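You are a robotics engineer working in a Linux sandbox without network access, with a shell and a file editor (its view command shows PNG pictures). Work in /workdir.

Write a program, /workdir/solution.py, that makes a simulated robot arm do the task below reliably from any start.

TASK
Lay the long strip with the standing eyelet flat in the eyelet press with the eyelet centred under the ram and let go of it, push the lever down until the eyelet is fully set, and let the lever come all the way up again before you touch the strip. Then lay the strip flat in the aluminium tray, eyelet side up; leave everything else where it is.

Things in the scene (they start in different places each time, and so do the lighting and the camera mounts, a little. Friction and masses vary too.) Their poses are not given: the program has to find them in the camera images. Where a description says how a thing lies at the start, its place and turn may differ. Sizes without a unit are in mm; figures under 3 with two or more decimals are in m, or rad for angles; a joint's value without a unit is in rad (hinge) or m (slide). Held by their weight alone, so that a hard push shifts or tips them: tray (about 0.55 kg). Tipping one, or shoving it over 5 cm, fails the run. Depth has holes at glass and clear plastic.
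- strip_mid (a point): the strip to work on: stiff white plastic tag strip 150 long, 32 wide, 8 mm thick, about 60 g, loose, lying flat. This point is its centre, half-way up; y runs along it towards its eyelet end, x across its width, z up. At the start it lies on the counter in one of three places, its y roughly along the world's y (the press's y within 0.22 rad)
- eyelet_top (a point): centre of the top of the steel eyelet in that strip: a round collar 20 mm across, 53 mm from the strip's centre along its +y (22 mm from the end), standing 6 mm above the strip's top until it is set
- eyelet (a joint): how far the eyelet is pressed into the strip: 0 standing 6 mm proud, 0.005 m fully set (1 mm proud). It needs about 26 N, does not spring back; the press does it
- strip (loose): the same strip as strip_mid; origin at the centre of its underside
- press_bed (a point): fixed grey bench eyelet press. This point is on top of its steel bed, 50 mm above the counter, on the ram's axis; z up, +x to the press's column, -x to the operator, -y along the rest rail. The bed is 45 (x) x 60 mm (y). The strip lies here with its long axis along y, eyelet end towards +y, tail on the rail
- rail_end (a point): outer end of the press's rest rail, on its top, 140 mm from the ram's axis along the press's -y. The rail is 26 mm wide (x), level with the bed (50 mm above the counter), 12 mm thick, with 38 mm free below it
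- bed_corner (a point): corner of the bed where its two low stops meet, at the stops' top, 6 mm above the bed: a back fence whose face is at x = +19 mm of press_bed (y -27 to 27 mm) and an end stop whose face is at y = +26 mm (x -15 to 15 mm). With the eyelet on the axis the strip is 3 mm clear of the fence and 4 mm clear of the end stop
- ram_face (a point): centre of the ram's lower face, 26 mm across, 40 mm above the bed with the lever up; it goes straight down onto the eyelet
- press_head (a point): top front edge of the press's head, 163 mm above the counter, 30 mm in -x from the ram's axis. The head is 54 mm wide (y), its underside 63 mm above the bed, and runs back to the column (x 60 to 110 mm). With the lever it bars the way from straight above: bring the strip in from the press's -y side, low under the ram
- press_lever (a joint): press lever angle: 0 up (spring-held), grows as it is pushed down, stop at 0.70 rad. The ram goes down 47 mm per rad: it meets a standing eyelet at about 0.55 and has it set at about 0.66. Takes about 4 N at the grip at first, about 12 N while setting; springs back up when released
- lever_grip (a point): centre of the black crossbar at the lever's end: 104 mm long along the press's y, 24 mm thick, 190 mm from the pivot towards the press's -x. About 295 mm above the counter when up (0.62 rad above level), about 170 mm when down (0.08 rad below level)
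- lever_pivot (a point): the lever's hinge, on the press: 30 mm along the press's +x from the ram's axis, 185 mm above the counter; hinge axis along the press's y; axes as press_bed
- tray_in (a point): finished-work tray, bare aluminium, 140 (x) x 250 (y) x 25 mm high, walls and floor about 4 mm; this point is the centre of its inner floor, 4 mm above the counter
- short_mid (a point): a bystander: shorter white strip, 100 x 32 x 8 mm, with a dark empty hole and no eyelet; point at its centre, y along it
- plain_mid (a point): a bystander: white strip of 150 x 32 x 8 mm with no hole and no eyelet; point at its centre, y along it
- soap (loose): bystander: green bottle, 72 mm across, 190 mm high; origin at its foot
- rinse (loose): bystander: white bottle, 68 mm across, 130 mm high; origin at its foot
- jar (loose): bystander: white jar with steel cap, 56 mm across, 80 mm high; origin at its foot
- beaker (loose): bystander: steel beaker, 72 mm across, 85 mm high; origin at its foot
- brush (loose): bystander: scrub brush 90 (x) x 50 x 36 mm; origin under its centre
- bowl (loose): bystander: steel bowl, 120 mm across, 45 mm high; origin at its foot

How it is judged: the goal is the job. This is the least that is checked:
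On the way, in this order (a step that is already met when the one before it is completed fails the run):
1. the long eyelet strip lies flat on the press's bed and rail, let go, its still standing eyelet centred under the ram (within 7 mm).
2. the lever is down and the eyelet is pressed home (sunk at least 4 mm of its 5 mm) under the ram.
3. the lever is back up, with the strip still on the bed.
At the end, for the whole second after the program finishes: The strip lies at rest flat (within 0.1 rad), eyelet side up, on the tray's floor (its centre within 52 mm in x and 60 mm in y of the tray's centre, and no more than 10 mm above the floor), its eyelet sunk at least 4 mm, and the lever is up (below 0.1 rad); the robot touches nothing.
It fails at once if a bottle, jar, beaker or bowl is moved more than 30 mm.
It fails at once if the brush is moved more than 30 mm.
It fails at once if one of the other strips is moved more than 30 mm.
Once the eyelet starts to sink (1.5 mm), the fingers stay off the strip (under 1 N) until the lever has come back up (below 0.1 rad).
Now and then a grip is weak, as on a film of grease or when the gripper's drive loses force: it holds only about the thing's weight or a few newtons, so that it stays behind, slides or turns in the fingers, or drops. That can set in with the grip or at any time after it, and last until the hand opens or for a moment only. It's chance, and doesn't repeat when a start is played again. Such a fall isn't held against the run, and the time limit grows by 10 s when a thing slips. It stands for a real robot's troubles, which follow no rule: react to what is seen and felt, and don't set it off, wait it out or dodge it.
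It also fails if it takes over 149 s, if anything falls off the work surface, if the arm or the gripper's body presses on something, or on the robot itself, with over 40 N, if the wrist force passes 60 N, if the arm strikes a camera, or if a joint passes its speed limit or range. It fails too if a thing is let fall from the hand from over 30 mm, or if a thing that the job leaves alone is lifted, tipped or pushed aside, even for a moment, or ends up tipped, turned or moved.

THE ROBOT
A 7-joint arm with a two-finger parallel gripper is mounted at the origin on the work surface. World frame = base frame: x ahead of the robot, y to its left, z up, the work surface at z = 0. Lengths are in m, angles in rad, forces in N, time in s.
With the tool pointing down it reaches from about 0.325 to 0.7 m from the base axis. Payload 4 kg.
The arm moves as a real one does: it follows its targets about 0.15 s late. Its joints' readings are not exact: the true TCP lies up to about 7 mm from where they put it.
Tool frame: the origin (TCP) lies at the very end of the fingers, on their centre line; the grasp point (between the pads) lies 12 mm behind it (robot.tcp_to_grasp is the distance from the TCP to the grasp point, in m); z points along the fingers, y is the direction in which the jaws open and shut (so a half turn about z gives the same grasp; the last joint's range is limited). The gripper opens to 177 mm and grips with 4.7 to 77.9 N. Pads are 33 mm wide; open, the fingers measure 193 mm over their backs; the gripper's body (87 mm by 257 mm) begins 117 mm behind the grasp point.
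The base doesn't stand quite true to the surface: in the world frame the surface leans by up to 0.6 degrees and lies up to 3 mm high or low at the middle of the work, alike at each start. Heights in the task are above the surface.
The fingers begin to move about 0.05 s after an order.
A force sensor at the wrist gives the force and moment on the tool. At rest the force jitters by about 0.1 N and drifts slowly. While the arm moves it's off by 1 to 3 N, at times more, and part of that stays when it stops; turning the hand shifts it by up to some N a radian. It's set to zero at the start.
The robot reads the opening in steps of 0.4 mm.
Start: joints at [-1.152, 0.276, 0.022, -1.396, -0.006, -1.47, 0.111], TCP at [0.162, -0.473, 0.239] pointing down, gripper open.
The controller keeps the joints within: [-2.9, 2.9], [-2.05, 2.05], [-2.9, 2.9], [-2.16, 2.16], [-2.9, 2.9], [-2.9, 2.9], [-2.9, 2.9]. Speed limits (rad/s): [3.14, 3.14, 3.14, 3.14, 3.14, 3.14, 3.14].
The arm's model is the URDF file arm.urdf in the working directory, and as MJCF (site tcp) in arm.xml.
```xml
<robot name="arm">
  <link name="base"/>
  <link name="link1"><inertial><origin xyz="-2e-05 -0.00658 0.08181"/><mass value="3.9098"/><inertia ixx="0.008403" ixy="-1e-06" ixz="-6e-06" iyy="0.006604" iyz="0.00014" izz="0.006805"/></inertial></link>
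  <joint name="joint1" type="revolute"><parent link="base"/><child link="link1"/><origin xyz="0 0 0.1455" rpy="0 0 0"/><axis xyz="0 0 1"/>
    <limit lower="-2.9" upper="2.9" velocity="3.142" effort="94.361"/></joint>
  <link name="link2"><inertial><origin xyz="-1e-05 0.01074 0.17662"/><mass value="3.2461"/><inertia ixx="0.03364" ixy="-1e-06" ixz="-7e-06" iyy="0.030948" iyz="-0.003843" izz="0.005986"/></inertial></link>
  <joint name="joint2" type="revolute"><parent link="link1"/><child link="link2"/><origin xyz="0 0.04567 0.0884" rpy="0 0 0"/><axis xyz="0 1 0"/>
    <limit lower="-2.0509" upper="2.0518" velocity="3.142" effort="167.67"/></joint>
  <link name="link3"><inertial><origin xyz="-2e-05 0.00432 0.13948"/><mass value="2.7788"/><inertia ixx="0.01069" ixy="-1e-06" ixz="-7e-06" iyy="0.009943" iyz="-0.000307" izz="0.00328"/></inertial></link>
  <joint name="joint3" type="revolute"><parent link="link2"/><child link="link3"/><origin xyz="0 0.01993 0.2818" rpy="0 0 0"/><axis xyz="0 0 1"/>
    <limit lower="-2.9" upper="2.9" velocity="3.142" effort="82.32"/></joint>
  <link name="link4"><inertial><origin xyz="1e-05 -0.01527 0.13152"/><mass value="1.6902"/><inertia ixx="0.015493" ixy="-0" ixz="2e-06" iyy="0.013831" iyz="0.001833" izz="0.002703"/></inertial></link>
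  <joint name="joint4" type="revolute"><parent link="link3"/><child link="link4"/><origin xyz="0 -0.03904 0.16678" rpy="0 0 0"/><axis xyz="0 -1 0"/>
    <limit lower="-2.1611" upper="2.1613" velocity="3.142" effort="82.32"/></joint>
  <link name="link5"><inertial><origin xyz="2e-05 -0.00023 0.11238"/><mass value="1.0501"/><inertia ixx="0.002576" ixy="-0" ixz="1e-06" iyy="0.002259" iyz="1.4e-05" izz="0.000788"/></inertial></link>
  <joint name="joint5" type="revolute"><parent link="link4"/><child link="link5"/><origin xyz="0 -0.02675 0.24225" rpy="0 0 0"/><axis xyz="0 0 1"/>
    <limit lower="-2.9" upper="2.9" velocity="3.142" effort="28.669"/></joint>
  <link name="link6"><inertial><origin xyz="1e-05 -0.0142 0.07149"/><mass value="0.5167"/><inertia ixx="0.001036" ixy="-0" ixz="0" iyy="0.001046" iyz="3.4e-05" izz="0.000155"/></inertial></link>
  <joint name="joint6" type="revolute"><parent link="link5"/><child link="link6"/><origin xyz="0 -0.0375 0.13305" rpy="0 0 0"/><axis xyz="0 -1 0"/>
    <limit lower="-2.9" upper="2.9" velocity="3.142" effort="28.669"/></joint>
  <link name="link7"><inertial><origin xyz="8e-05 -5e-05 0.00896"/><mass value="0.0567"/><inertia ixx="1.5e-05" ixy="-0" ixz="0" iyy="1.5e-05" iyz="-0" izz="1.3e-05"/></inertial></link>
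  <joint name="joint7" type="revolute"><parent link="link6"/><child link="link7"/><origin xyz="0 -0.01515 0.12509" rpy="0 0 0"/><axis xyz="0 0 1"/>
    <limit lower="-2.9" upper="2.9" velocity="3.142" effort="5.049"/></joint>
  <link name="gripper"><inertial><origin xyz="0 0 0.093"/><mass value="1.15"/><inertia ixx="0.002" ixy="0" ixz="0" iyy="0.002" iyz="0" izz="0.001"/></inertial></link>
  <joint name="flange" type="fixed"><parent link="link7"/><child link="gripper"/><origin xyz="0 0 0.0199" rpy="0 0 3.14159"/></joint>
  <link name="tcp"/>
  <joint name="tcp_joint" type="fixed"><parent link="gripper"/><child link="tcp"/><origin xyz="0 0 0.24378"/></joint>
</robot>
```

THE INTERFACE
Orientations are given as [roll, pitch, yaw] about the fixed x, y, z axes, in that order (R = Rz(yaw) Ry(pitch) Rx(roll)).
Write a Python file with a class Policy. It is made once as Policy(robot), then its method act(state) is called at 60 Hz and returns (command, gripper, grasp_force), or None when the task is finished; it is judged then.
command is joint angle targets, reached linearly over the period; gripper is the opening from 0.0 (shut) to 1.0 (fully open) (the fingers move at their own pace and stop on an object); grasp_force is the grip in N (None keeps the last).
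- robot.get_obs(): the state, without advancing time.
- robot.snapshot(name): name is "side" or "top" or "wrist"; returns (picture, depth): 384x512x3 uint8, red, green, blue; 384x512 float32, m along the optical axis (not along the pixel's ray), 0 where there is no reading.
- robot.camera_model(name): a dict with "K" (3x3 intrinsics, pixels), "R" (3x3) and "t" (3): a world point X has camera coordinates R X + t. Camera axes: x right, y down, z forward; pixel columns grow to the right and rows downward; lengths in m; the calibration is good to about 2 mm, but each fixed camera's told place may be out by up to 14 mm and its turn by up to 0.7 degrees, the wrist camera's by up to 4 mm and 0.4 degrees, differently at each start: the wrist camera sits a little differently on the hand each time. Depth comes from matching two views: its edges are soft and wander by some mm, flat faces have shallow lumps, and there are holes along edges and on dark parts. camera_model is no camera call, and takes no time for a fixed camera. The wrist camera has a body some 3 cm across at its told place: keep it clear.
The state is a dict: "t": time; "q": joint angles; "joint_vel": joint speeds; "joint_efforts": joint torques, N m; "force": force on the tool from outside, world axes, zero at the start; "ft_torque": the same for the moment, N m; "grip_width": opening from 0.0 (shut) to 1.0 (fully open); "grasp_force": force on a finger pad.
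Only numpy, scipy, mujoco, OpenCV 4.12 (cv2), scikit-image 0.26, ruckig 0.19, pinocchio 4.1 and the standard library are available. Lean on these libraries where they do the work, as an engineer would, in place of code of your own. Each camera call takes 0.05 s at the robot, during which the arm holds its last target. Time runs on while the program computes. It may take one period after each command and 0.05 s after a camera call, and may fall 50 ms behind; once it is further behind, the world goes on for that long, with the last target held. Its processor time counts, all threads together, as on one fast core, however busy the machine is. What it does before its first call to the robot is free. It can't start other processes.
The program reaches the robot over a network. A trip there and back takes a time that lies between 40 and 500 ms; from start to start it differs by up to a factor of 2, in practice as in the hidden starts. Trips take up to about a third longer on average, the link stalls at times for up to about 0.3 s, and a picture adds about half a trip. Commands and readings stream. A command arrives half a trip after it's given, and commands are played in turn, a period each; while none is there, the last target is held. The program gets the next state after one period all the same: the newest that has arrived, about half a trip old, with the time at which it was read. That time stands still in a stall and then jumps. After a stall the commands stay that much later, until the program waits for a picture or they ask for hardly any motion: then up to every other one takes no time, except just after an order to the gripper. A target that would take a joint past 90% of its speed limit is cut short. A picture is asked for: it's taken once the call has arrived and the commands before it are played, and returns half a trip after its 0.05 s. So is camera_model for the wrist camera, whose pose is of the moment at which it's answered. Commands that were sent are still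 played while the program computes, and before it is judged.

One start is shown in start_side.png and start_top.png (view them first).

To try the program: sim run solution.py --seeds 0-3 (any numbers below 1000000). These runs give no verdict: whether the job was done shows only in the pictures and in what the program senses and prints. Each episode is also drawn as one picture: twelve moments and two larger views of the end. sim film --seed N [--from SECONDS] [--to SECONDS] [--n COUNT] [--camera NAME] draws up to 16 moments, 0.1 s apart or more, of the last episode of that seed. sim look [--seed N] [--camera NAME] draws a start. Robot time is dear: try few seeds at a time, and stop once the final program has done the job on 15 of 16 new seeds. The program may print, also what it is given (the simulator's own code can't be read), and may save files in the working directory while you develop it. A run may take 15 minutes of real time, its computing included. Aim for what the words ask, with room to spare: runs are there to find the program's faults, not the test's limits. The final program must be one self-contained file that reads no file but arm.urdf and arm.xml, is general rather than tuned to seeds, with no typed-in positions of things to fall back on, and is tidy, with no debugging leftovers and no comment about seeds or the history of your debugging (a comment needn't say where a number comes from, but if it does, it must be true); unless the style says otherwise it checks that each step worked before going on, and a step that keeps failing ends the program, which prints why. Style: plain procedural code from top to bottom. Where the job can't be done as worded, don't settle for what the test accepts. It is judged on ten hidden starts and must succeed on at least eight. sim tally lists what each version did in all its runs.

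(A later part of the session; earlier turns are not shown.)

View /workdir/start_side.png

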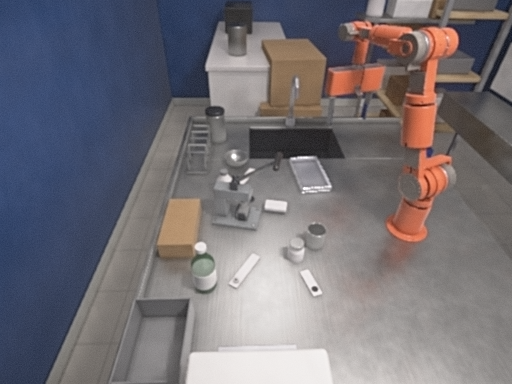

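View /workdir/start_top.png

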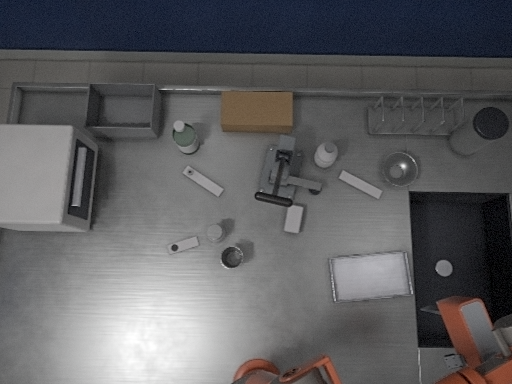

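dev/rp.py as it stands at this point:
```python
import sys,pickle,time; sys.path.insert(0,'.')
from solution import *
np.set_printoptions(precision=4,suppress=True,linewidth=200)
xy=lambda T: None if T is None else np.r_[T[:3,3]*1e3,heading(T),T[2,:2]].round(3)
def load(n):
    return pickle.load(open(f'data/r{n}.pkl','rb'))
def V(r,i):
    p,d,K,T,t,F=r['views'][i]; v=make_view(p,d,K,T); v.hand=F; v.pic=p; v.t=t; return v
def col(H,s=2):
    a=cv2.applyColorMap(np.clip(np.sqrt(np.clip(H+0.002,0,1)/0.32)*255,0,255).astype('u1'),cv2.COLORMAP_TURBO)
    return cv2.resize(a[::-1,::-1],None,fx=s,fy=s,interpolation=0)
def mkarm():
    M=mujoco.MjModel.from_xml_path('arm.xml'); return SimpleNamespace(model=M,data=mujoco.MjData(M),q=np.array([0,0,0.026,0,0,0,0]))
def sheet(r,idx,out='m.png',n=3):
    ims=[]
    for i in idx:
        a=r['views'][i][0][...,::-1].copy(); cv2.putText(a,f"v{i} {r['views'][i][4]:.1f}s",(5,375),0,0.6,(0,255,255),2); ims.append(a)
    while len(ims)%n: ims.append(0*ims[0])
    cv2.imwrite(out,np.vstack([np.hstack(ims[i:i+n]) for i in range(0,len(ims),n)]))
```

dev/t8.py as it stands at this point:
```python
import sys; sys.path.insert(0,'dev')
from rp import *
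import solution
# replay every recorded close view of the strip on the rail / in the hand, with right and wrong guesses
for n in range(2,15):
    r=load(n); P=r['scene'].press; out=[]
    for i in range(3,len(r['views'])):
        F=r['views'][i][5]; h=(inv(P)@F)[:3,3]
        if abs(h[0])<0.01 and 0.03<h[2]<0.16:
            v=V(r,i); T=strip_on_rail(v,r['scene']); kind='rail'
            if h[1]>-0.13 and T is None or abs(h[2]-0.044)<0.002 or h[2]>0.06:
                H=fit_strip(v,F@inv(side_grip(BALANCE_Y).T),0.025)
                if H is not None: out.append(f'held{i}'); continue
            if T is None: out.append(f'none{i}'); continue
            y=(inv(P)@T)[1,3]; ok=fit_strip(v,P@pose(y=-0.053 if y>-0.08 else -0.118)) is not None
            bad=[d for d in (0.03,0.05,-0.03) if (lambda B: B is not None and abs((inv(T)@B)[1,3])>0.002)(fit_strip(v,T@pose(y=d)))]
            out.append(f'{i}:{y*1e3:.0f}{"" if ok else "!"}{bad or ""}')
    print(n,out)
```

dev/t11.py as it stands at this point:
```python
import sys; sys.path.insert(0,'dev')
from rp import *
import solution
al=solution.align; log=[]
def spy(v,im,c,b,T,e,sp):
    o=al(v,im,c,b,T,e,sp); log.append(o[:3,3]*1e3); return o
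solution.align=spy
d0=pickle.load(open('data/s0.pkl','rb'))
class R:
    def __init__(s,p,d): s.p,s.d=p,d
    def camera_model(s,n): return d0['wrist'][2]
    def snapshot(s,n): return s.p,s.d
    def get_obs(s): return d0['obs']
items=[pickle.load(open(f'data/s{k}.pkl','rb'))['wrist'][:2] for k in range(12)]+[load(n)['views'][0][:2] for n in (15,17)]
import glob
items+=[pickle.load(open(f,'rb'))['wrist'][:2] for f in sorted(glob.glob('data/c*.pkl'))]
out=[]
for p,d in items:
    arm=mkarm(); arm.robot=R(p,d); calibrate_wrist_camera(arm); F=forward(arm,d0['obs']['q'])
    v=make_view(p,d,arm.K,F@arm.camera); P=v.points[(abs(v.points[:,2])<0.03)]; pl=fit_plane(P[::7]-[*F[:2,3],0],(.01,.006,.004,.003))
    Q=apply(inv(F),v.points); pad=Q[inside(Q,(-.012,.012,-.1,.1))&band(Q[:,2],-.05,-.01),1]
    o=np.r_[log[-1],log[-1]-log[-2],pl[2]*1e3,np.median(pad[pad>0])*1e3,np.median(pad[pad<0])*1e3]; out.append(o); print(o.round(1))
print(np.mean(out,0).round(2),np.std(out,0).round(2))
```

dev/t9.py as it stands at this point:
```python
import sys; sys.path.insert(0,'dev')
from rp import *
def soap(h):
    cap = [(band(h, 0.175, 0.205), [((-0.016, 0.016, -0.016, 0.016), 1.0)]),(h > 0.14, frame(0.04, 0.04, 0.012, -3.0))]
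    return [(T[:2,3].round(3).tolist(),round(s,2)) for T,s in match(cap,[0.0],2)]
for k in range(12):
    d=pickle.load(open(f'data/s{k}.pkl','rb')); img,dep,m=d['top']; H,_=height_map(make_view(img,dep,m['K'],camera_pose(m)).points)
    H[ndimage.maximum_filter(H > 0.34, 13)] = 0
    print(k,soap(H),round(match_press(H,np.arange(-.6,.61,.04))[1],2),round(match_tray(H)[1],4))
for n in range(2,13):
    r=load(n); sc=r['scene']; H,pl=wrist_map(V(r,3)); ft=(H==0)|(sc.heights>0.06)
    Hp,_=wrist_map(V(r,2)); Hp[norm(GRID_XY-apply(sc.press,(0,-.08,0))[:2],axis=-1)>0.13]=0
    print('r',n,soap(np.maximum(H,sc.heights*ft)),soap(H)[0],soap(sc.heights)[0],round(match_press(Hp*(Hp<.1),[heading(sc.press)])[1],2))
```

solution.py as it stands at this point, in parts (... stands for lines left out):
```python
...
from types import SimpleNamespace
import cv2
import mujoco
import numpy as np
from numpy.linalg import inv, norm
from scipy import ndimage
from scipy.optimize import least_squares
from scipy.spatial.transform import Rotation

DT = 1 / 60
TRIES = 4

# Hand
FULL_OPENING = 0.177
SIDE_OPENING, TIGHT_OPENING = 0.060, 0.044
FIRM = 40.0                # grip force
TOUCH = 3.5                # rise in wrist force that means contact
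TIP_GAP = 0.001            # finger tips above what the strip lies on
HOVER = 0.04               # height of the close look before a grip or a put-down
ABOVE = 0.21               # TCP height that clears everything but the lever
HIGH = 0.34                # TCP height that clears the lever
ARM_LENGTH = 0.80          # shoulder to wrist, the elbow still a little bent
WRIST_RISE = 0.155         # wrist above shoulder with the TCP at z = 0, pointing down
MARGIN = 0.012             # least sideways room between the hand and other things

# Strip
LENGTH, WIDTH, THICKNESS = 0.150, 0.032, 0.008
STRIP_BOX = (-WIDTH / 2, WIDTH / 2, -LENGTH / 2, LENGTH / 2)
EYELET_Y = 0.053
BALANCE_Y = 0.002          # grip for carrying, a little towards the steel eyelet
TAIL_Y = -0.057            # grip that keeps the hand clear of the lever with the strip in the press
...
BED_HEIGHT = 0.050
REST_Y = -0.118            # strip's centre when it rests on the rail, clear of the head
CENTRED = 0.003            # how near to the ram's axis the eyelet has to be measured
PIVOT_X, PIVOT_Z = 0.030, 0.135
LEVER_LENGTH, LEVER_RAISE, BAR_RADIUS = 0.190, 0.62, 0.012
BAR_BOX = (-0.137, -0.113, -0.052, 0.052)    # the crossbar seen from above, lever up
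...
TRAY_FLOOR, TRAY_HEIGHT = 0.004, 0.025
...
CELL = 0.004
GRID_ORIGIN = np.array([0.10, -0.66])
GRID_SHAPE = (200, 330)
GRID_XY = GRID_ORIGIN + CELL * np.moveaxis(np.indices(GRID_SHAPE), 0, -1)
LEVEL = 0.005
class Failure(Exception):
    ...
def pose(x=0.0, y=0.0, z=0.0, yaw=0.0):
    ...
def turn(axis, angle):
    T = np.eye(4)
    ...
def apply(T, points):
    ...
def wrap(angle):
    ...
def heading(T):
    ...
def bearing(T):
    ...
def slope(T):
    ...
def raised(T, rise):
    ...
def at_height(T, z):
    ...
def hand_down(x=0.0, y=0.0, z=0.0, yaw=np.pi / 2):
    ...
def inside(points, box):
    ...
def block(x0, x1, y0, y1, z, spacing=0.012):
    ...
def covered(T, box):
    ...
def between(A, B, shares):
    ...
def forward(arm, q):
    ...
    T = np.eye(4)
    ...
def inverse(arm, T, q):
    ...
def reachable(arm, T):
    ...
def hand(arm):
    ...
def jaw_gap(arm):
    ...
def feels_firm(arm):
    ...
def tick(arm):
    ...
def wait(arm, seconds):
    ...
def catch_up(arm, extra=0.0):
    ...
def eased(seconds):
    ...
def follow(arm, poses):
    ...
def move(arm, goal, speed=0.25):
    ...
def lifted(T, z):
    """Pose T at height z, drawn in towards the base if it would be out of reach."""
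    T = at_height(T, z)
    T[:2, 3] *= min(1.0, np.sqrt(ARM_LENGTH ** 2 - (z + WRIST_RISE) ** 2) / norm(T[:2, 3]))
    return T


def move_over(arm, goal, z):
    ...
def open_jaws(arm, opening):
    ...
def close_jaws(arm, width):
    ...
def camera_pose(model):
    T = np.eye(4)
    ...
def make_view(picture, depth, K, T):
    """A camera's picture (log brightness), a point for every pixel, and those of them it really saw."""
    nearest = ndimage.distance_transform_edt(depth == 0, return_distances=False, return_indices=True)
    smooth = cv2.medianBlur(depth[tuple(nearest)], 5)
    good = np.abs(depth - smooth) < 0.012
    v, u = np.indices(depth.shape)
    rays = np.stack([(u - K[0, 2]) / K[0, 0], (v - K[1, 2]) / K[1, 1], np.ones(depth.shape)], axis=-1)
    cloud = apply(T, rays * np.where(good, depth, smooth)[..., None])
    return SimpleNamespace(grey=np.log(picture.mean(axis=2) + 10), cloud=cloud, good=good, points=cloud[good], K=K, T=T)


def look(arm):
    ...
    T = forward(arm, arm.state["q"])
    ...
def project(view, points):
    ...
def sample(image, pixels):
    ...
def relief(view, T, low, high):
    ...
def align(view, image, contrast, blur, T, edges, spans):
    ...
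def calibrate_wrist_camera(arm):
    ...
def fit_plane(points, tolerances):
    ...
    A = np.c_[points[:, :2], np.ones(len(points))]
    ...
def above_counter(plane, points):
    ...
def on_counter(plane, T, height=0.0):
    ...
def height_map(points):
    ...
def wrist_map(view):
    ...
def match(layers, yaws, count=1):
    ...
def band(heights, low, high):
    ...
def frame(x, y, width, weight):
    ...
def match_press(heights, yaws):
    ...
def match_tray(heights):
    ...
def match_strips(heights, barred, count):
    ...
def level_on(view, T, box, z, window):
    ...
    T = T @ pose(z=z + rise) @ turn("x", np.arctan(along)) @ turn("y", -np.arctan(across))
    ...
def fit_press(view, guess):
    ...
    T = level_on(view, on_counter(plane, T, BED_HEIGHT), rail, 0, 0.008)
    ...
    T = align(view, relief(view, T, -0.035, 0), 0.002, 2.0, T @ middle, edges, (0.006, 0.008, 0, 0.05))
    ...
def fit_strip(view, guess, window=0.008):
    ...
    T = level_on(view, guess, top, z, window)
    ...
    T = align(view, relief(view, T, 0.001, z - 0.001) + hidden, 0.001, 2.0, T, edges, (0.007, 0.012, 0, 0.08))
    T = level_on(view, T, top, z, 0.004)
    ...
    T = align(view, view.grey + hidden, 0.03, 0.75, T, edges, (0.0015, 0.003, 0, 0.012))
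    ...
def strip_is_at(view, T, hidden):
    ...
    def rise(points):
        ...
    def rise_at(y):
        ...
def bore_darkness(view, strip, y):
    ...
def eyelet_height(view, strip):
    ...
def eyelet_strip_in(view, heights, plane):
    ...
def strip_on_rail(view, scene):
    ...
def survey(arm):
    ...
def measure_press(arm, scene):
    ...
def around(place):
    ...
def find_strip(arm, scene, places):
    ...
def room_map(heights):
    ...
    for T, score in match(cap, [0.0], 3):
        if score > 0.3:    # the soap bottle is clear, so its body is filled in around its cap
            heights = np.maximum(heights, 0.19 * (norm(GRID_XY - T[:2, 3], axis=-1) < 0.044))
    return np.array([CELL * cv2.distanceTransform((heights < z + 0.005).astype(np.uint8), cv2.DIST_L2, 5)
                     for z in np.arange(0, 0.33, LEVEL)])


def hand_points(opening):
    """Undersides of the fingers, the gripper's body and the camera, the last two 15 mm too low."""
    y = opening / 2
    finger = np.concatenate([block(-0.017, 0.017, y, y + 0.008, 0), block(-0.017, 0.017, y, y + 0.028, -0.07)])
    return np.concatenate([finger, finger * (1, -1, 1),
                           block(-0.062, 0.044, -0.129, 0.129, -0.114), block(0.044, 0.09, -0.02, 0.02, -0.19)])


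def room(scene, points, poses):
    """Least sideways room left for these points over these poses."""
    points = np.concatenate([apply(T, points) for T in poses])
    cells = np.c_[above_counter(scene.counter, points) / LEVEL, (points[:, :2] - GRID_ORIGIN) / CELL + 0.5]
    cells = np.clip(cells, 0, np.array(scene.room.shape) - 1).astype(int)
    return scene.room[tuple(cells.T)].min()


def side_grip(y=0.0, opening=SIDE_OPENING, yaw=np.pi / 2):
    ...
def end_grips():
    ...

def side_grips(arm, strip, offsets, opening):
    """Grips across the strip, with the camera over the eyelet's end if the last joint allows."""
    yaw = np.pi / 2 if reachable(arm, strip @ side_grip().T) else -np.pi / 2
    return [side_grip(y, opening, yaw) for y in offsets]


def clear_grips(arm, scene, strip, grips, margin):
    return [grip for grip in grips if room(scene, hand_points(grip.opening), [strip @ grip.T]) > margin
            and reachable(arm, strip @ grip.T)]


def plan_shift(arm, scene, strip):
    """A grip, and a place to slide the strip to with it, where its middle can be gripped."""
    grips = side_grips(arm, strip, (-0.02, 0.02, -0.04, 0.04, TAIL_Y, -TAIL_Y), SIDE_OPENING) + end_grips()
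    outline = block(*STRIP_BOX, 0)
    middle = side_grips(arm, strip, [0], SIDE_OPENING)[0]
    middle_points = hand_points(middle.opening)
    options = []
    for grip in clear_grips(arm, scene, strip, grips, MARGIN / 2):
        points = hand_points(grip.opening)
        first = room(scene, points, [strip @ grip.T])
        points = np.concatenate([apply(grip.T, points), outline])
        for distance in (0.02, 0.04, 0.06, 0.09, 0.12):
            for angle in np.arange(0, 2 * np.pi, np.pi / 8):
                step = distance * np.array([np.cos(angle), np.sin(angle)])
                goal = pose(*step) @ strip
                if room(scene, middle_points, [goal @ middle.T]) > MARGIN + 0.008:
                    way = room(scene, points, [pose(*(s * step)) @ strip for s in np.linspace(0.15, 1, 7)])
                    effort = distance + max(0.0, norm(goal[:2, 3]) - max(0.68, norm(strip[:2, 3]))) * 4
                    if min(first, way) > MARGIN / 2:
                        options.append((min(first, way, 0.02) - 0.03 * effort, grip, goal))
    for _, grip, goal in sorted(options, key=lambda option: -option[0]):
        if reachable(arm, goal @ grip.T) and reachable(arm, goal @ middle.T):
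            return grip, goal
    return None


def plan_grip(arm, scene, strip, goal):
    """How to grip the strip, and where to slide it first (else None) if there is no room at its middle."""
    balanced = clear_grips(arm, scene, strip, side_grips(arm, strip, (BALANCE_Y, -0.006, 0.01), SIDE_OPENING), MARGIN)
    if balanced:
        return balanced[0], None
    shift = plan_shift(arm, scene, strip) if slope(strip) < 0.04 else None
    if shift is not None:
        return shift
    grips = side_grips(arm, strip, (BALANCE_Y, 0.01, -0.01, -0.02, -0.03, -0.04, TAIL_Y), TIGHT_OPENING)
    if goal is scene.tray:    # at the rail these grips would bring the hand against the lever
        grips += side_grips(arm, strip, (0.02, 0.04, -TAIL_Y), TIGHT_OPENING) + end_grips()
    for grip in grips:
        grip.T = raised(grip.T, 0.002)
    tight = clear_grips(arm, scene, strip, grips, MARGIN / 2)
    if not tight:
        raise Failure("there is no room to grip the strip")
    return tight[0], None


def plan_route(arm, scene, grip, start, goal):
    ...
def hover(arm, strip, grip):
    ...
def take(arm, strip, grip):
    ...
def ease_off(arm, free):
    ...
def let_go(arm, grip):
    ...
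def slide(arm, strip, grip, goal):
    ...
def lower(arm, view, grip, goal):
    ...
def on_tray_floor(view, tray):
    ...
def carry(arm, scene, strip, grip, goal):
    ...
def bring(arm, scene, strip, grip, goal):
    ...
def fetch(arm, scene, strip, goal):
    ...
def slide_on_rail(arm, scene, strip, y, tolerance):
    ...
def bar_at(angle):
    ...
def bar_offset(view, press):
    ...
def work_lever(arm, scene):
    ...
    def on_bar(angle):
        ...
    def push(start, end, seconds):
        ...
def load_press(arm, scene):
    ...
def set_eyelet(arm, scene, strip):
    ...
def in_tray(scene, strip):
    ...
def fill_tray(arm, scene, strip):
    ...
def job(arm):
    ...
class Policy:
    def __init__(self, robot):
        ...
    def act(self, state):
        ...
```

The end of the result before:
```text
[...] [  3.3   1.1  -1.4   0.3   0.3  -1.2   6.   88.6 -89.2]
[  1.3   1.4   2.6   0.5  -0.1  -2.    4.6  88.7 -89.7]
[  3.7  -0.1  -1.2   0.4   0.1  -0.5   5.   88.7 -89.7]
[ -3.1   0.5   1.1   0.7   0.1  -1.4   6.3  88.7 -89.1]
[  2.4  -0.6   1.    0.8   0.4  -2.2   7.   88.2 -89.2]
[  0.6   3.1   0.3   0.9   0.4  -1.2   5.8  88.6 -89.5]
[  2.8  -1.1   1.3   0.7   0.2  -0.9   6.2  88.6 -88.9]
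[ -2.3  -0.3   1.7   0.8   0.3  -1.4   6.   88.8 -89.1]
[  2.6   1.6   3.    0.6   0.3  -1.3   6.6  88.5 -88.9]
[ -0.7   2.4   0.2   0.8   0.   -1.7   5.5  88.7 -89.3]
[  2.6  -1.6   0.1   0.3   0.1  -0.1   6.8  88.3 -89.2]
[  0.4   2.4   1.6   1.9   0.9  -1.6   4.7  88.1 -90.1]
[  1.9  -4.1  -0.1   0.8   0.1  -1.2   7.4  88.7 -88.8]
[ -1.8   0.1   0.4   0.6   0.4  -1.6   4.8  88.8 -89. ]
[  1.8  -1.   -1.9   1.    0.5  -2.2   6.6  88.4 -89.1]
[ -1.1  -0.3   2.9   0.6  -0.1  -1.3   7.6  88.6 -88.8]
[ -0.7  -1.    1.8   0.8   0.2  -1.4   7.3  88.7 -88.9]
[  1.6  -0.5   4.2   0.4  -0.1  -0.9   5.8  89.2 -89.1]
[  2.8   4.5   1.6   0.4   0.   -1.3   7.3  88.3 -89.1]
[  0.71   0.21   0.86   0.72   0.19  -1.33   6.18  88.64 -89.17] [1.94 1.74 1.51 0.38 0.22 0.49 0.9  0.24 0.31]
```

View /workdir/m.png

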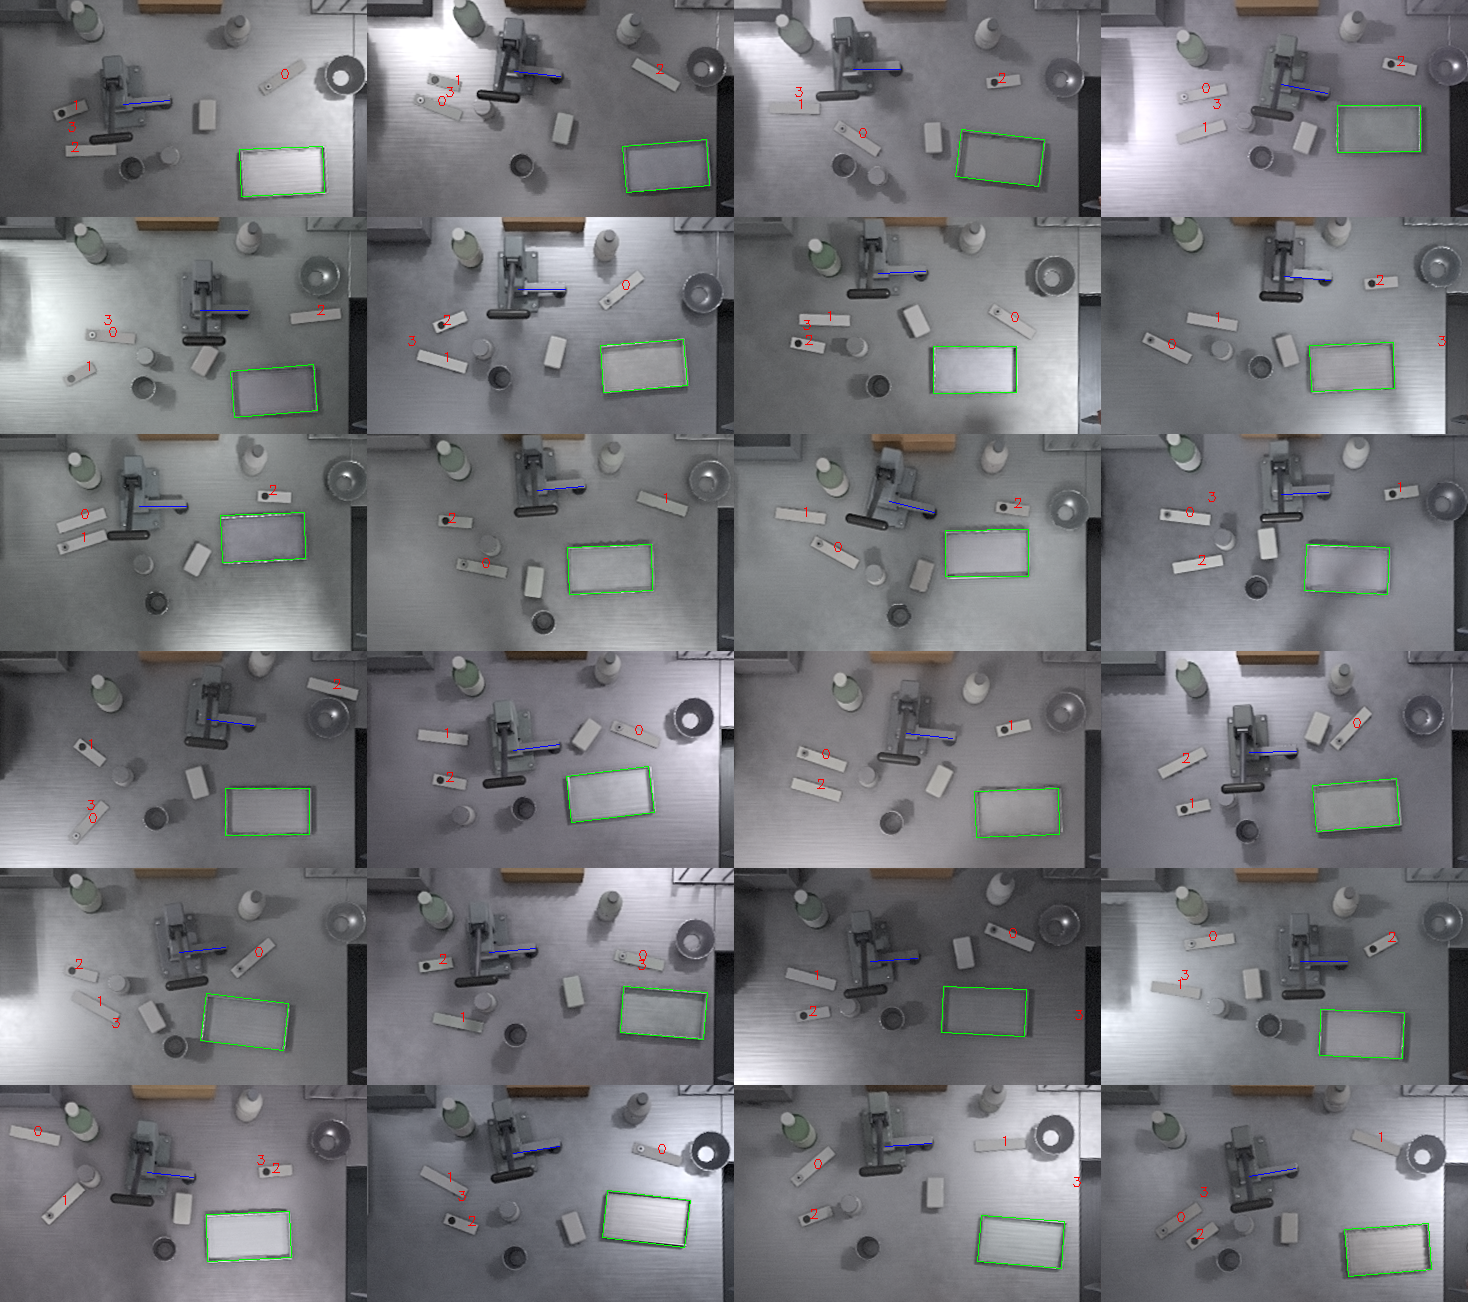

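```bash
cd /workdir; cat > dev/t13.py <<'E'
import sys,glob; sys.path.insert(0,'dev')
from rp import *
class R:
    def __init__(s,d): s.d=d
    def camera_model(s,n): return s.d[n][2]
    def snapshot(s,n): return s.d[n][:2]
fs=sorted(glob.glob('data/c*.pkl'))+[f'data/s{k}.pkl' for k in range(12)]
for k,f in enumerate(fs):
    d=pickle.load(open(f,'rb')); arm=mkarm(); arm.robot=R(d); sc=survey(arm); e=1 if k in (8,20,25) else 0
    H=sc.heights*(ndimage.median_filter(sc.heights,3)>0.018); H[covered(sc.press,BAR_BOX)]=0.307
    S=at_height(sc.places[e],0)
    for j,T in enumerate(sc.places[:3]):
        if j!=e: H[covered(T,(-.018,.018,-.07,.07))&(H<0.01)]=0.008
    H[covered(sc.tray,(-.073,.073,-.128,.128))&~covered(sc.tray,(-.063,.063,-.118,.118))]=0.025
    H[covered(S,(-0.023, 0.023, -0.082, 0.082))&(H<0.06)]=0
    sc.room=room_map(H); sc.counter=np.zeros(3); rest=sc.press@pose(y=REST_Y)
    try:
        g,sh=plan_grip(arm,sc,S,rest); msg=f'{g.T[1,3]:.3f} w{g.width} o{g.opening} room {room(sc,hand_points(g.opening),[S@g.T]):.3f}'
        if sh is not None: msg+=f' shift {(sh-S)[:2,3].round(3)}'; S=sh; g,sh=plan_grip(arm,sc,S,rest); msg+=f' then {g.T[1,3]:.3f} {sh is not None}'
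        r=plan_route(arm,sc,g,S@g.T,rest@g.T); g=side_grip(BALANCE_Y); r2=plan_route(arm,sc,g,rest@g.T,sc.tray@g.T)
        print(k,f[5:],S[:2,3].round(2),msg,'route',len(r),round(r[0][2,3],3),len(r2),round(r2[0][2,3],3))
    except Failure as x: print(k,f,'FAIL',x)
E
python dev/t13.py
```

```text
0 c-0.000219.pkl [ 0.62 -0.29] 0.002 w0.032 o0.06 room 0.039 route 2 0.091 2 0.091
1 c-0.001886.pkl [0.53 0.34] 0.002 w0.032 o0.06 room 0.017 route 4 0.196 2 0.091
2 c-0.017985.pkl [0.44 0.18] -0.040 w0.032 o0.044 room 0.008 route 3 0.093 2 0.091
3 c-0.020888.pkl [0.53 0.36] 0.000 w0.15 o0.177 room 0.025 shift [-0.046  0.111] then 0.002 False route 4 0.241 2 0.091
4 c-0.022049.pkl [0.49 0.22] 0.002 w0.032 o0.06 room 0.021 route 4 0.196 2 0.091
5 c-0.024458.pkl [ 0.6  -0.24] 0.000 w0.15 o0.177 room 0.067 shift [-0.028 -0.028] then 0.002 False route 2 0.091 2 0.091
6 c-0.026346.pkl [ 0.54 -0.28] 0.002 w0.032 o0.06 room 0.032 route 2 0.091 2 0.091
7 c-0.028064.pkl [0.46 0.35] 0.002 w0.032 o0.06 room 0.065 route 3 0.196 2 0.091
8 c-0.031963.pkl [0.51 0.32] 0.040 w0.032 o0.06 room 0.008 shift [-0.018  0.008] then 0.002 False route 4 0.196 2 0.091
9 c-0.039963.pkl [0.45 0.25] 0.040 w0.032 o0.06 room 0.023 shift [0.   0.04] then 0.002 False route 3 0.196 3 0.166
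10 c-0.042787.pkl [0.5  0.29] 0.020 w0.032 o0.06 room 0.011 shift [0.   0.04] then 0.002 False route 4 0.196 2 0.091
11 c-0.047132.pkl [0.58 0.35] 0.000 w0.15 o0.177 room 0.018 shift [-0.023  0.055] then 0.002 False route 4 0.196 2 0.121
12 c-0.048671.pkl [0.34 0.28] 0.002 w0.032 o0.06 room 0.126 route 3 0.196 2 0.121
13 c-0.080585.pkl [ 0.6  -0.25] 0.002 w0.032 o0.06 room 0.059 route 2 0.091 2 0.091
14 c0.001885.pkl [0.53 0.29] 0.002 w0.032 o0.06 room 0.021 route 4 0.241 2 0.091
15 c0.004739.pkl [ 0.58 -0.19] 0.000 w0.15 o0.177 room 0.026 shift [-0.037  0.015] then 0.002 False route 2 0.091 2 0.091
16 c0.008409.pkl [ 0.58 -0.21] 0.010 w0.032 o0.06 room 0.017 route 2 0.091 3 0.121
17 c0.010007.pkl [ 0.58 -0.26] 0.002 w0.032 o0.06 room 0.044 route 2 0.091 2 0.091
18 c0.010066.pkl [ 0.64 -0.27] 0.002 w0.032 o0.06 room 0.023 route 2 0.091 2 0.091
19 data/c0.013658.pkl FAIL there is no room to grip the strip
20 c0.015600.pkl [0.49 0.37] 0.002 w0.032 o0.06 room 0.060 route 4 0.241 2 0.091
21 c0.016673.pkl [ 0.64 -0.32] 0.002 w0.032 o0.06 room 0.038 route 2 0.091 2 0.091
22 data/c0.033090.pkl FAIL there is no room to grip the strip
23 c0.064459.pkl [0.44 0.32] 0.002 w0.032 o0.06 room 0.020 route 4 0.196 2 0.091
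24 s0.pkl [ 0.58 -0.19] 0.002 w0.032 o0.06 room 0.061 route 2 0.091 2 0.091
25 s1.pkl [0.51 0.37] 0.002 w0.032 o0.06 room 0.023 route 4 0.241 2 0.091
26 s2.pkl [0.64 0.38] 0.000 w0.15 o0.177 room 0.012 shift [0.   0.09] then 0.002 False route 4 0.196 2 0.091
27 s3.pkl [0.43 0.27] 0.000 w0.15 o0.177 room 0.025 shift [-0.034  0.083] then 0.002 False route 3 0.196 2 0.091
28 s4.pkl [0.55 0.39] 0.002 w0.032 o0.06 room 0.024 route 4 0.241 2 0.091
29 s5.pkl [0.53 0.26] 0.002 w0.032 o0.06 room 0.028 route 4 0.241 2 0.091
30 s6.pkl [0.67 0.18] -0.057 w0.032 o0.06 room 0.024 shift [ 0.023 -0.055] then 0.002 False route 4 0.196 2 0.091
31 s7.pkl [0.38 0.23] 0.002 w0.032 o0.06 room 0.078 route 3 0.196 2 0.091
32 s8.pkl [0.47 0.21] 0.010 w0.032 o0.06 room 0.018 route 4 0.196 2 0.091
33 s9.pkl [ 0.57 -0.22] 0.002 w0.032 o0.06 room 0.040 route 2 0.091 2 0.091
34 s10.pkl [0.5  0.38] 0.002 w0.032 o0.06 room 0.031 route 4 0.196 2 0.091
35 s11.pkl [ 0.52 -0.22] 0.002 w0.032 o0.06 room 0.023 route 2 0.091 2 0.091
```

```bash
cd /workdir; cat >> dev/t13.py <<'E'
    if k in (19,22,2,29):
        S=at_height(sc.places[e],0); print('   strip',xy(S),'press',xy(sc.press))
        cap = [(band(H, 0.175, 0.205), [((-0.016, 0.016, -0.016, 0.016), 1.0)]),(H > 0.14, frame(0.04, 0.04, 0.012, -3.0))]
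        print('   soap in strip frame',(inv(S)@match(cap,[0.])[0][0])[:2,3])
        print('   ',[(round(g.T[1,3],3),g.width,round(float(room(sc,hand_points(g.opening),[S@g.T])),3)) for g in side_grips(arm,S,(-.057,-.04,0,.04,.057),.06)+end_grips()])
        H2=H.copy(); H2[covered(S,STRIP_BOX)]=0.05; H2[sc.room[28]==0]=np.maximum(H2,0.15)[sc.room[28]==0]
        globals().setdefault('ims',[]).append(col(H2,4)[:600,150:850])
cv2.imwrite('m.png',np.vstack([np.hstack(ims[:2]),np.hstack(ims[2:])]))
E
python dev/t13.py | grep -B1 -A2 '   strip' | sed 's/np.float64//g'
```

View /workdir/m.png

```text
2 c-0.017985.pkl [0.44 0.18] -0.040 w0.032 o0.044 room 0.008 route 3 0.093 2 0.091
   strip [436.    176.      0.     -0.611   0.      0.   ] press [640. 192.  50.   0.   0.   0.]
   soap in strip frame [0.1363 0.3005]
    [((-0.057), 0.032, 0.014), ((-0.04), 0.032, 0.008), ((0.0), 0.032, 0.0), ((0.04), 0.032, 0.0), ((0.057), 0.032, 0.0), ((0.0), 0.15, 0.0), ((0.0), 0.15, 0.0)]
--
19 data/c0.013658.pkl FAIL there is no room to grip the strip
   strip [632.    228.      0.      0.109   0.      0.   ] press [568. -48.  50.   0.   0.   0.]
   soap in strip frame [0.087  0.0227]
    [((-0.057), 0.032, 0.0), ((-0.04), 0.032, 0.0), ((0.0), 0.032, 0.0), ((0.04), 0.032, 0.0), ((0.057), 0.032, 0.0), ((0.0), 0.15, 0.0), ((0.0), 0.15, 0.0)]
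--
22 data/c0.033090.pkl FAIL there is no room to grip the strip
   strip [600.    312.      0.      0.749   0.      0.   ] press [664.    96.    50.     0.08   0.     0.  ]
   soap in strip frame [ 0.081 -0.048]
    [((-0.057), 0.032, 0.0), ((-0.04), 0.032, 0.0), ((0.0), 0.032, 0.0), ((0.04), 0.032, 0.0), ((0.057), 0.032, 0.0), ((0.0), 0.15, 0.0), ((0.0), 0.15, 0.0)]
--
29 s5.pkl [0.53 0.26] 0.002 w0.032 o0.06 room 0.028 route 4 0.241 2 0.091
   strip [532.    264.      0.     -0.051   0.      0.   ] press [648.    16.    50.    -0.12   0.     0.  ]
   soap in strip frame [0.1973 0.0581]
    [((-0.057), 0.032, 0.036), ((-0.04), 0.032, 0.046), ((0.0), 0.032, 0.028), ((0.04), 0.032, 0.028), ((0.057), 0.032, 0.028), ((0.0), 0.15, 0.018), ((0.0), 0.15, 0.018)]
```

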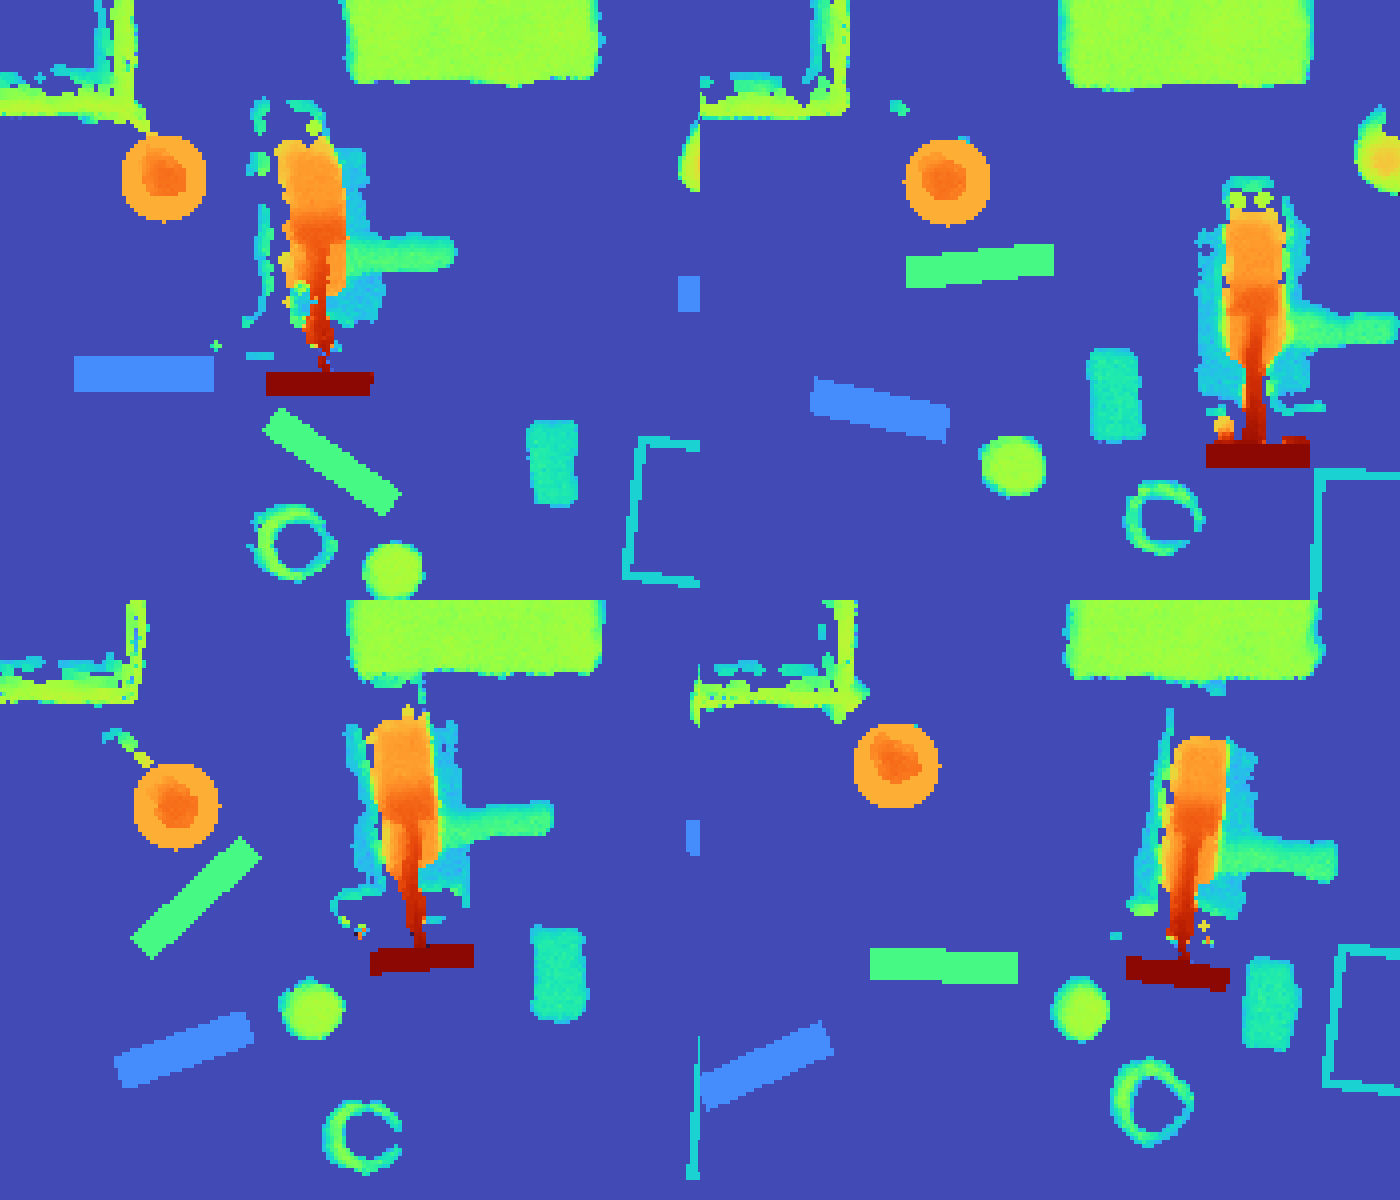

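```bash
cd /workdir; python - <<'E'
s=open('solution.py').read()
def rep(a,b,n=1):
    global s
    assert s.count(a)==n,(s.count(a),a)
    s=s.replace(a,b)
def cut(a,b,new):
    global s
    i=s.index(a); j=s.index(b,i); s=s[:i]+new+s[j:]
cut("WRIST_RISE =","MARGIN =","SHOULDER_HEIGHT, WRIST_TO_TCP = 0.234, 0.389\n")
rep('''    T[:2, 3] *= min(1.0, np.sqrt(ARM_LENGTH ** 2 - (z + WRIST_RISE) ** 2) / norm(T[:2, 3]))
''','''    wrist = apply(T, (0, 0, -WRIST_TO_TCP))
    reach = np.sqrt(ARM_LENGTH ** 2 - (wrist[2] - SHOULDER_HEIGHT) ** 2)
    T[:2, 3] -= wrist[:2] * max(0.0, 1 - reach / norm(wrist[:2]))
''')
rep('''    cloud = apply(T, rays * np.where(good, depth, smooth)[..., None])
''','''    depth = np.where(good, depth, smooth)
    cloud = apply(T, rays * depth[..., None])
    in_mid_air = np.minimum(depth - ndimage.minimum_filter(depth, 3), ndimage.maximum_filter(depth, 3) - depth) > 0.025
    good &= ~in_mid_air
''')
cut("def hand_points","def room(",'''def hand_points(opening):
    """Points on the fingers, and on the gripper's body, camera and wrist with 15 mm to spare below those."""
    y = opening / 2
    finger = np.concatenate([block(-0.017, 0.017, y, y + 0.008, 0), block(-0.017, 0.017, y, y + 0.028, -0.07)])
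    body = [block(-0.062, 0.044, -0.129, 0.129, -0.114)]
    body += [block(x, x, -0.129, 0.129, z) for x in (-0.062, 0.044) for z in (-0.155, -0.195, -0.235)]
    camera, wrist = block(0.044, 0.09, -0.02, 0.02, -0.19), block(-0.04, 0.04, -0.04, 0.04, -0.29, spacing=0.03)
    return np.concatenate([finger, finger * (1, -1, 1), *body, camera, wrist])


''')
rep('''def clear_grips(''','''def leaning(grip, angle):
    """The grip with the hand leant about the jaws' axis, the pads' low corners as low as before."""
    T = raised(grip.T, PAD_WIDTH / 2 * abs(np.sin(angle))) @ turn("y", angle)
    return SimpleNamespace(T=T, width=grip.width, opening=grip.opening)


def clear_grips(''')
rep("FULL_OPENING = 0.177\n","PAD_WIDTH = 0.033\nFULL_OPENING = 0.177\n")
cut("def plan_shift","def plan_grip",'''def plan_shift(arm, scene, strip):
    """A grip, and a place to slide the strip to with it where its middle can be gripped; None if there is none."""
    upright = side_grips(arm, strip, (-0.02, 0.02, -0.04, 0.04, TAIL_Y, -TAIL_Y), SIDE_OPENING) + end_grips()
    middle = side_grips(arm, strip, [0], SIDE_OPENING)[0]
    middle_points = hand_points(middle.opening)
    goals = [pose(distance * np.cos(angle), distance * np.sin(angle)) @ strip
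             for distance in (0.02, 0.04, 0.06, 0.09, 0.12, 0.16) for angle in np.arange(0, 2 * np.pi, np.pi / 8)]
    goals = [goal for goal in goals if room(scene, middle_points, [goal @ middle.T]) > MARGIN + 0.008
             and norm(goal[:2, 3]) < max(0.72, norm(strip[:2, 3])) and reachable(arm, goal @ middle.T)]
    options = []
    for lean in (0.0, 0.3, -0.3, 0.5, -0.5):
        for grip in clear_grips(arm, scene, strip, [leaning(grip, lean) for grip in upright], MARGIN / 2):
            points = apply(grip.T, hand_points(grip.opening))
            at_start = room(scene, points, [strip])
            points = np.concatenate([points, block(*STRIP_BOX, 0)])
            for goal in goals:
                on_way = room(scene, points, [strip + s * (goal - strip) for s in np.linspace(0.125, 1, 8)])
                if on_way > MARGIN / 2:
                    effort = 0.03 * norm(goal - strip) + 0.01 * abs(lean)
                    options.append((min(at_start, on_way, 0.02) - effort, grip, goal))
    for _, grip, goal in sorted(options, key=lambda option: -option[0]):
        if reachable(arm, goal @ grip.T):
            return grip, goal
    return None


''')
open('solution.py','w').write(s)
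s=open('dev/t13.py').read()
s=s.replace("g,sh=plan_grip(arm,sc,S,rest); msg=f'{g.T[1,3]:.3f}","t=time.process_time(); g,sh=plan_grip(arm,sc,S,rest); msg=f'{time.process_time()-t:.2f}s lean {slope(g.T):.1f} {g.T[1,3]:.3f}")
s=s[:s.index("    if k in (19,22")]
open('dev/t13.py','w').write(s)
E
python dev/t13.py; python dev/t8.py | head -4; python dev/t11.py | tail -1; python dev/t9.py | sed 's/np.float64//g' | cut -c1-75 | head -13
```

```text
0 c-0.000219.pkl [ 0.62 -0.29] 0.00s lean 0.0 0.002 w0.032 o0.06 room 0.039 route 2 0.091 2 0.091
1 c-0.001886.pkl [0.53 0.34] 0.00s lean 0.0 0.002 w0.032 o0.06 room 0.017 route 4 0.196 2 0.091
2 c-0.017985.pkl [0.44 0.18] 0.03s lean 0.0 -0.040 w0.032 o0.044 room 0.008 route 3 0.093 2 0.091
3 c-0.020888.pkl [0.53 0.36] 0.04s lean 0.0 0.000 w0.15 o0.177 room 0.025 shift [-0.046  0.111] then 0.002 False route 4 0.196 2 0.091
4 c-0.022049.pkl [0.49 0.22] 0.00s lean 0.0 0.002 w0.032 o0.06 room 0.021 route 4 0.196 2 0.091
5 c-0.024458.pkl [ 0.6  -0.24] 0.19s lean 0.0 0.000 w0.15 o0.177 room 0.067 shift [-0.028 -0.028] then 0.002 False route 2 0.091 2 0.091
6 c-0.026346.pkl [ 0.54 -0.28] 0.00s lean 0.0 0.002 w0.032 o0.06 room 0.032 route 2 0.091 2 0.091
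7 c-0.028064.pkl [0.46 0.35] 0.00s lean 0.0 0.002 w0.032 o0.06 room 0.065 route 3 0.196 2 0.091
8 c-0.031963.pkl [0.47 0.33] 0.19s lean 0.3 0.057 w0.032 o0.06 room 0.022 shift [-0.055  0.023] then 0.002 False route 4 0.196 2 0.091
9 c-0.039963.pkl [0.45 0.25] 0.20s lean 0.0 0.040 w0.032 o0.06 room 0.023 shift [0.   0.04] then 0.002 False route 3 0.196 2 0.121
10 c-0.042787.pkl [0.5  0.29] 0.10s lean 0.0 0.020 w0.032 o0.06 room 0.009 shift [0.   0.04] then 0.002 False route 3 0.196 2 0.091
11 c-0.047132.pkl [0.58 0.35] 0.08s lean 0.0 0.000 w0.15 o0.177 room 0.018 shift [-0.023  0.055] then 0.002 False route 4 0.196 2 0.121
12 c-0.048671.pkl [0.34 0.28] 0.00s lean 0.0 0.002 w0.032 o0.06 room 0.126 route 3 0.196 2 0.121
13 c-0.080585.pkl [ 0.6  -0.25] 0.00s lean 0.0 0.002 w0.032 o0.06 room 0.059 route 2 0.091 2 0.091
14 c0.001885.pkl [0.53 0.29] 0.00s lean 0.0 0.002 w0.032 o0.06 room 0.017 route 4 0.241 2 0.091
15 c0.004739.pkl [ 0.58 -0.19] 0.16s lean 0.0 0.000 w0.15 o0.177 room 0.026 shift [-0.037  0.015] then 0.002 False route 2 0.091 2 0.091
16 c0.008409.pkl [ 0.58 -0.21] 0.00s lean 0.0 0.010 w0.032 o0.06 room 0.017 route 2 0.091 3 0.121
17 c0.010007.pkl [ 0.58 -0.26] 0.00s lean 0.0 0.002 w0.032 o0.06 room 0.044 route 2 0.091 2 0.091
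18 c0.010066.pkl [ 0.64 -0.27] 0.00s lean 0.0 0.002 w0.032 o0.06 room 0.023 route 2 0.091 2 0.091
19 c0.013658.pkl [0.63 0.14] 0.06s lean 0.3 0.000 w0.15 o0.177 room 0.036 shift [ 0.   -0.09] then 0.002 False route 4 0.196 2 0.121
20 c0.015600.pkl [0.49 0.37] 0.00s lean 0.0 0.002 w0.032 o0.06 room 0.060 route 4 0.241 2 0.091
21 c0.016673.pkl [ 0.64 -0.32] 0.00s lean 0.0 0.002 w0.032 o0.06 room 0.038 route 2 0.091 2 0.091
22 c0.033090.pkl [0.54 0.38] 0.05s lean 0.3 0.000 w0.15 o0.177 room 0.026 shift [-0.064  0.064] then 0.002 False route 4 0.196 2 0.091
23 c0.064459.pkl [0.44 0.32] 0.00s lean 0.0 0.002 w0.032 o0.06 room 0.020 route 4 0.196 2 0.091
24 s0.pkl [ 0.58 -0.2 ] 0.00s lean 0.0 0.002 w0.032 o0.06 room 0.066 route 2 0.091 2 0.091
25 s1.pkl [0.51 0.37] 0.00s lean 0.0 0.002 w0.032 o0.06 room 0.023 route 4 0.241 2 0.091
26 data/s2.pkl FAIL there is no room to grip the strip
27 s3.pkl [0.43 0.27] 0.10s lean 0.0 0.057 w0.032 o0.06 room 0.020 shift [-0.034  0.083] then 0.002 False route 3 0.196 2 0.091
28 s4.pkl [0.55 0.39] 0.00s lean 0.0 0.002 w0.032 o0.06 room 0.024 route 4 0.241 2 0.091
29 s5.pkl [0.53 0.26] 0.00s lean 0.0 0.002 w0.032 o0.06 room 0.028 route 4 0.241 2 0.091
30 s6.pkl [0.65 0.17] 0.08s lean 0.0 -0.057 w0.032 o0.06 room 0.024 shift [ 0.   -0.06] then 0.002 False route 4 0.196 2 0.091
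31 s7.pkl [0.38 0.23] 0.00s lean 0.0 0.002 w0.032 o0.06 room 0.078 route 3 0.196 2 0.091
32 s8.pkl [0.47 0.21] 0.00s lean 0.0 0.010 w0.032 o0.06 room 0.018 route 4 0.196 2 0.091
33 s9.pkl [ 0.57 -0.22] 0.00s lean 0.0 0.002 w0.032 o0.06 room 0.040 route 2 0.091 2 0.091
34 s10.pkl [0.5  0.38] 0.00s lean 0.0 0.002 w0.032 o0.06 room 0.026 route 4 0.196 2 0.091
35 s11.pkl [ 0.52 -0.22] 0.00s lean 0.0 0.002 w0.032 o0.06 room 0.023 route 2 0.091 2 0.091
2 ['6:-118', '7:-53', '10:-53', '11:-118', '12:-118']
3 ['held7', '8:-118', '9:-52', '12:-53', '13:-118', '14:-118']
4 ['held7', '8:-118', '9:-53', '12:-53', '13:-118', '14:-118']
5 ['held5', '6:-118', '7:-53', '10:-54', '11:-117', '12:-118', '13:-119']
[  0.71   0.21   0.86   0.72   0.19  -1.33   6.18  88.64 -89.17] [1.94 1.74 1.51 0.38 0.22 0.49 0.9  0.24 0.31]
0 [([0.76, 0.276], (0.94)), ([0.796, -0.66], (0.19))] 2.37 0.0076
1 [([0.704, 0.3], (0.96)), ([0.788, -0.648], (0.72))] 2.46 0.0075
2 [([0.756, 0.248], (0.96)), ([0.808, -0.656], (0.52))] 2.4 0.0067
3 [([0.72, 0.22], (0.95)), ([0.696, 0.072], (0.08))] 2.26 0.0083
4 [([0.688, 0.252], (0.96)), ([0.78, -0.656], (0.4))] 2.35 0.0074
5 [([0.732, 0.312], (0.92)), ([0.792, -0.66], (0.22))] 2.34 0.0081
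6 [([0.736, 0.28], (0.98)), ([0.796, -0.66], (0.2))] 2.36 0.0082
7 [([0.688, 0.292], (0.97)), ([0.796, -0.66], (0.33))] 2.38 0.0085
8 [([0.696, 0.272], (0.83)), ([0.788, -0.66], (0.16))] 2.29 0.0065
9 [([0.712, 0.316], (0.93)), ([0.8, -0.656], (0.43))] 2.35 0.0065
10 [([0.7, 0.24], (0.98)), ([0.784, -0.656], (0.39))] 2.31 0.0081
11 [([0.728, 0.228], (0.97)), ([0.78, -0.66], (0.26))] 2.43 0.0074
r 2 [([0.688, 0.284], (0.92)), ([0.792, -0.66], (0.25))] ([0.1, -0.66], (0.
```

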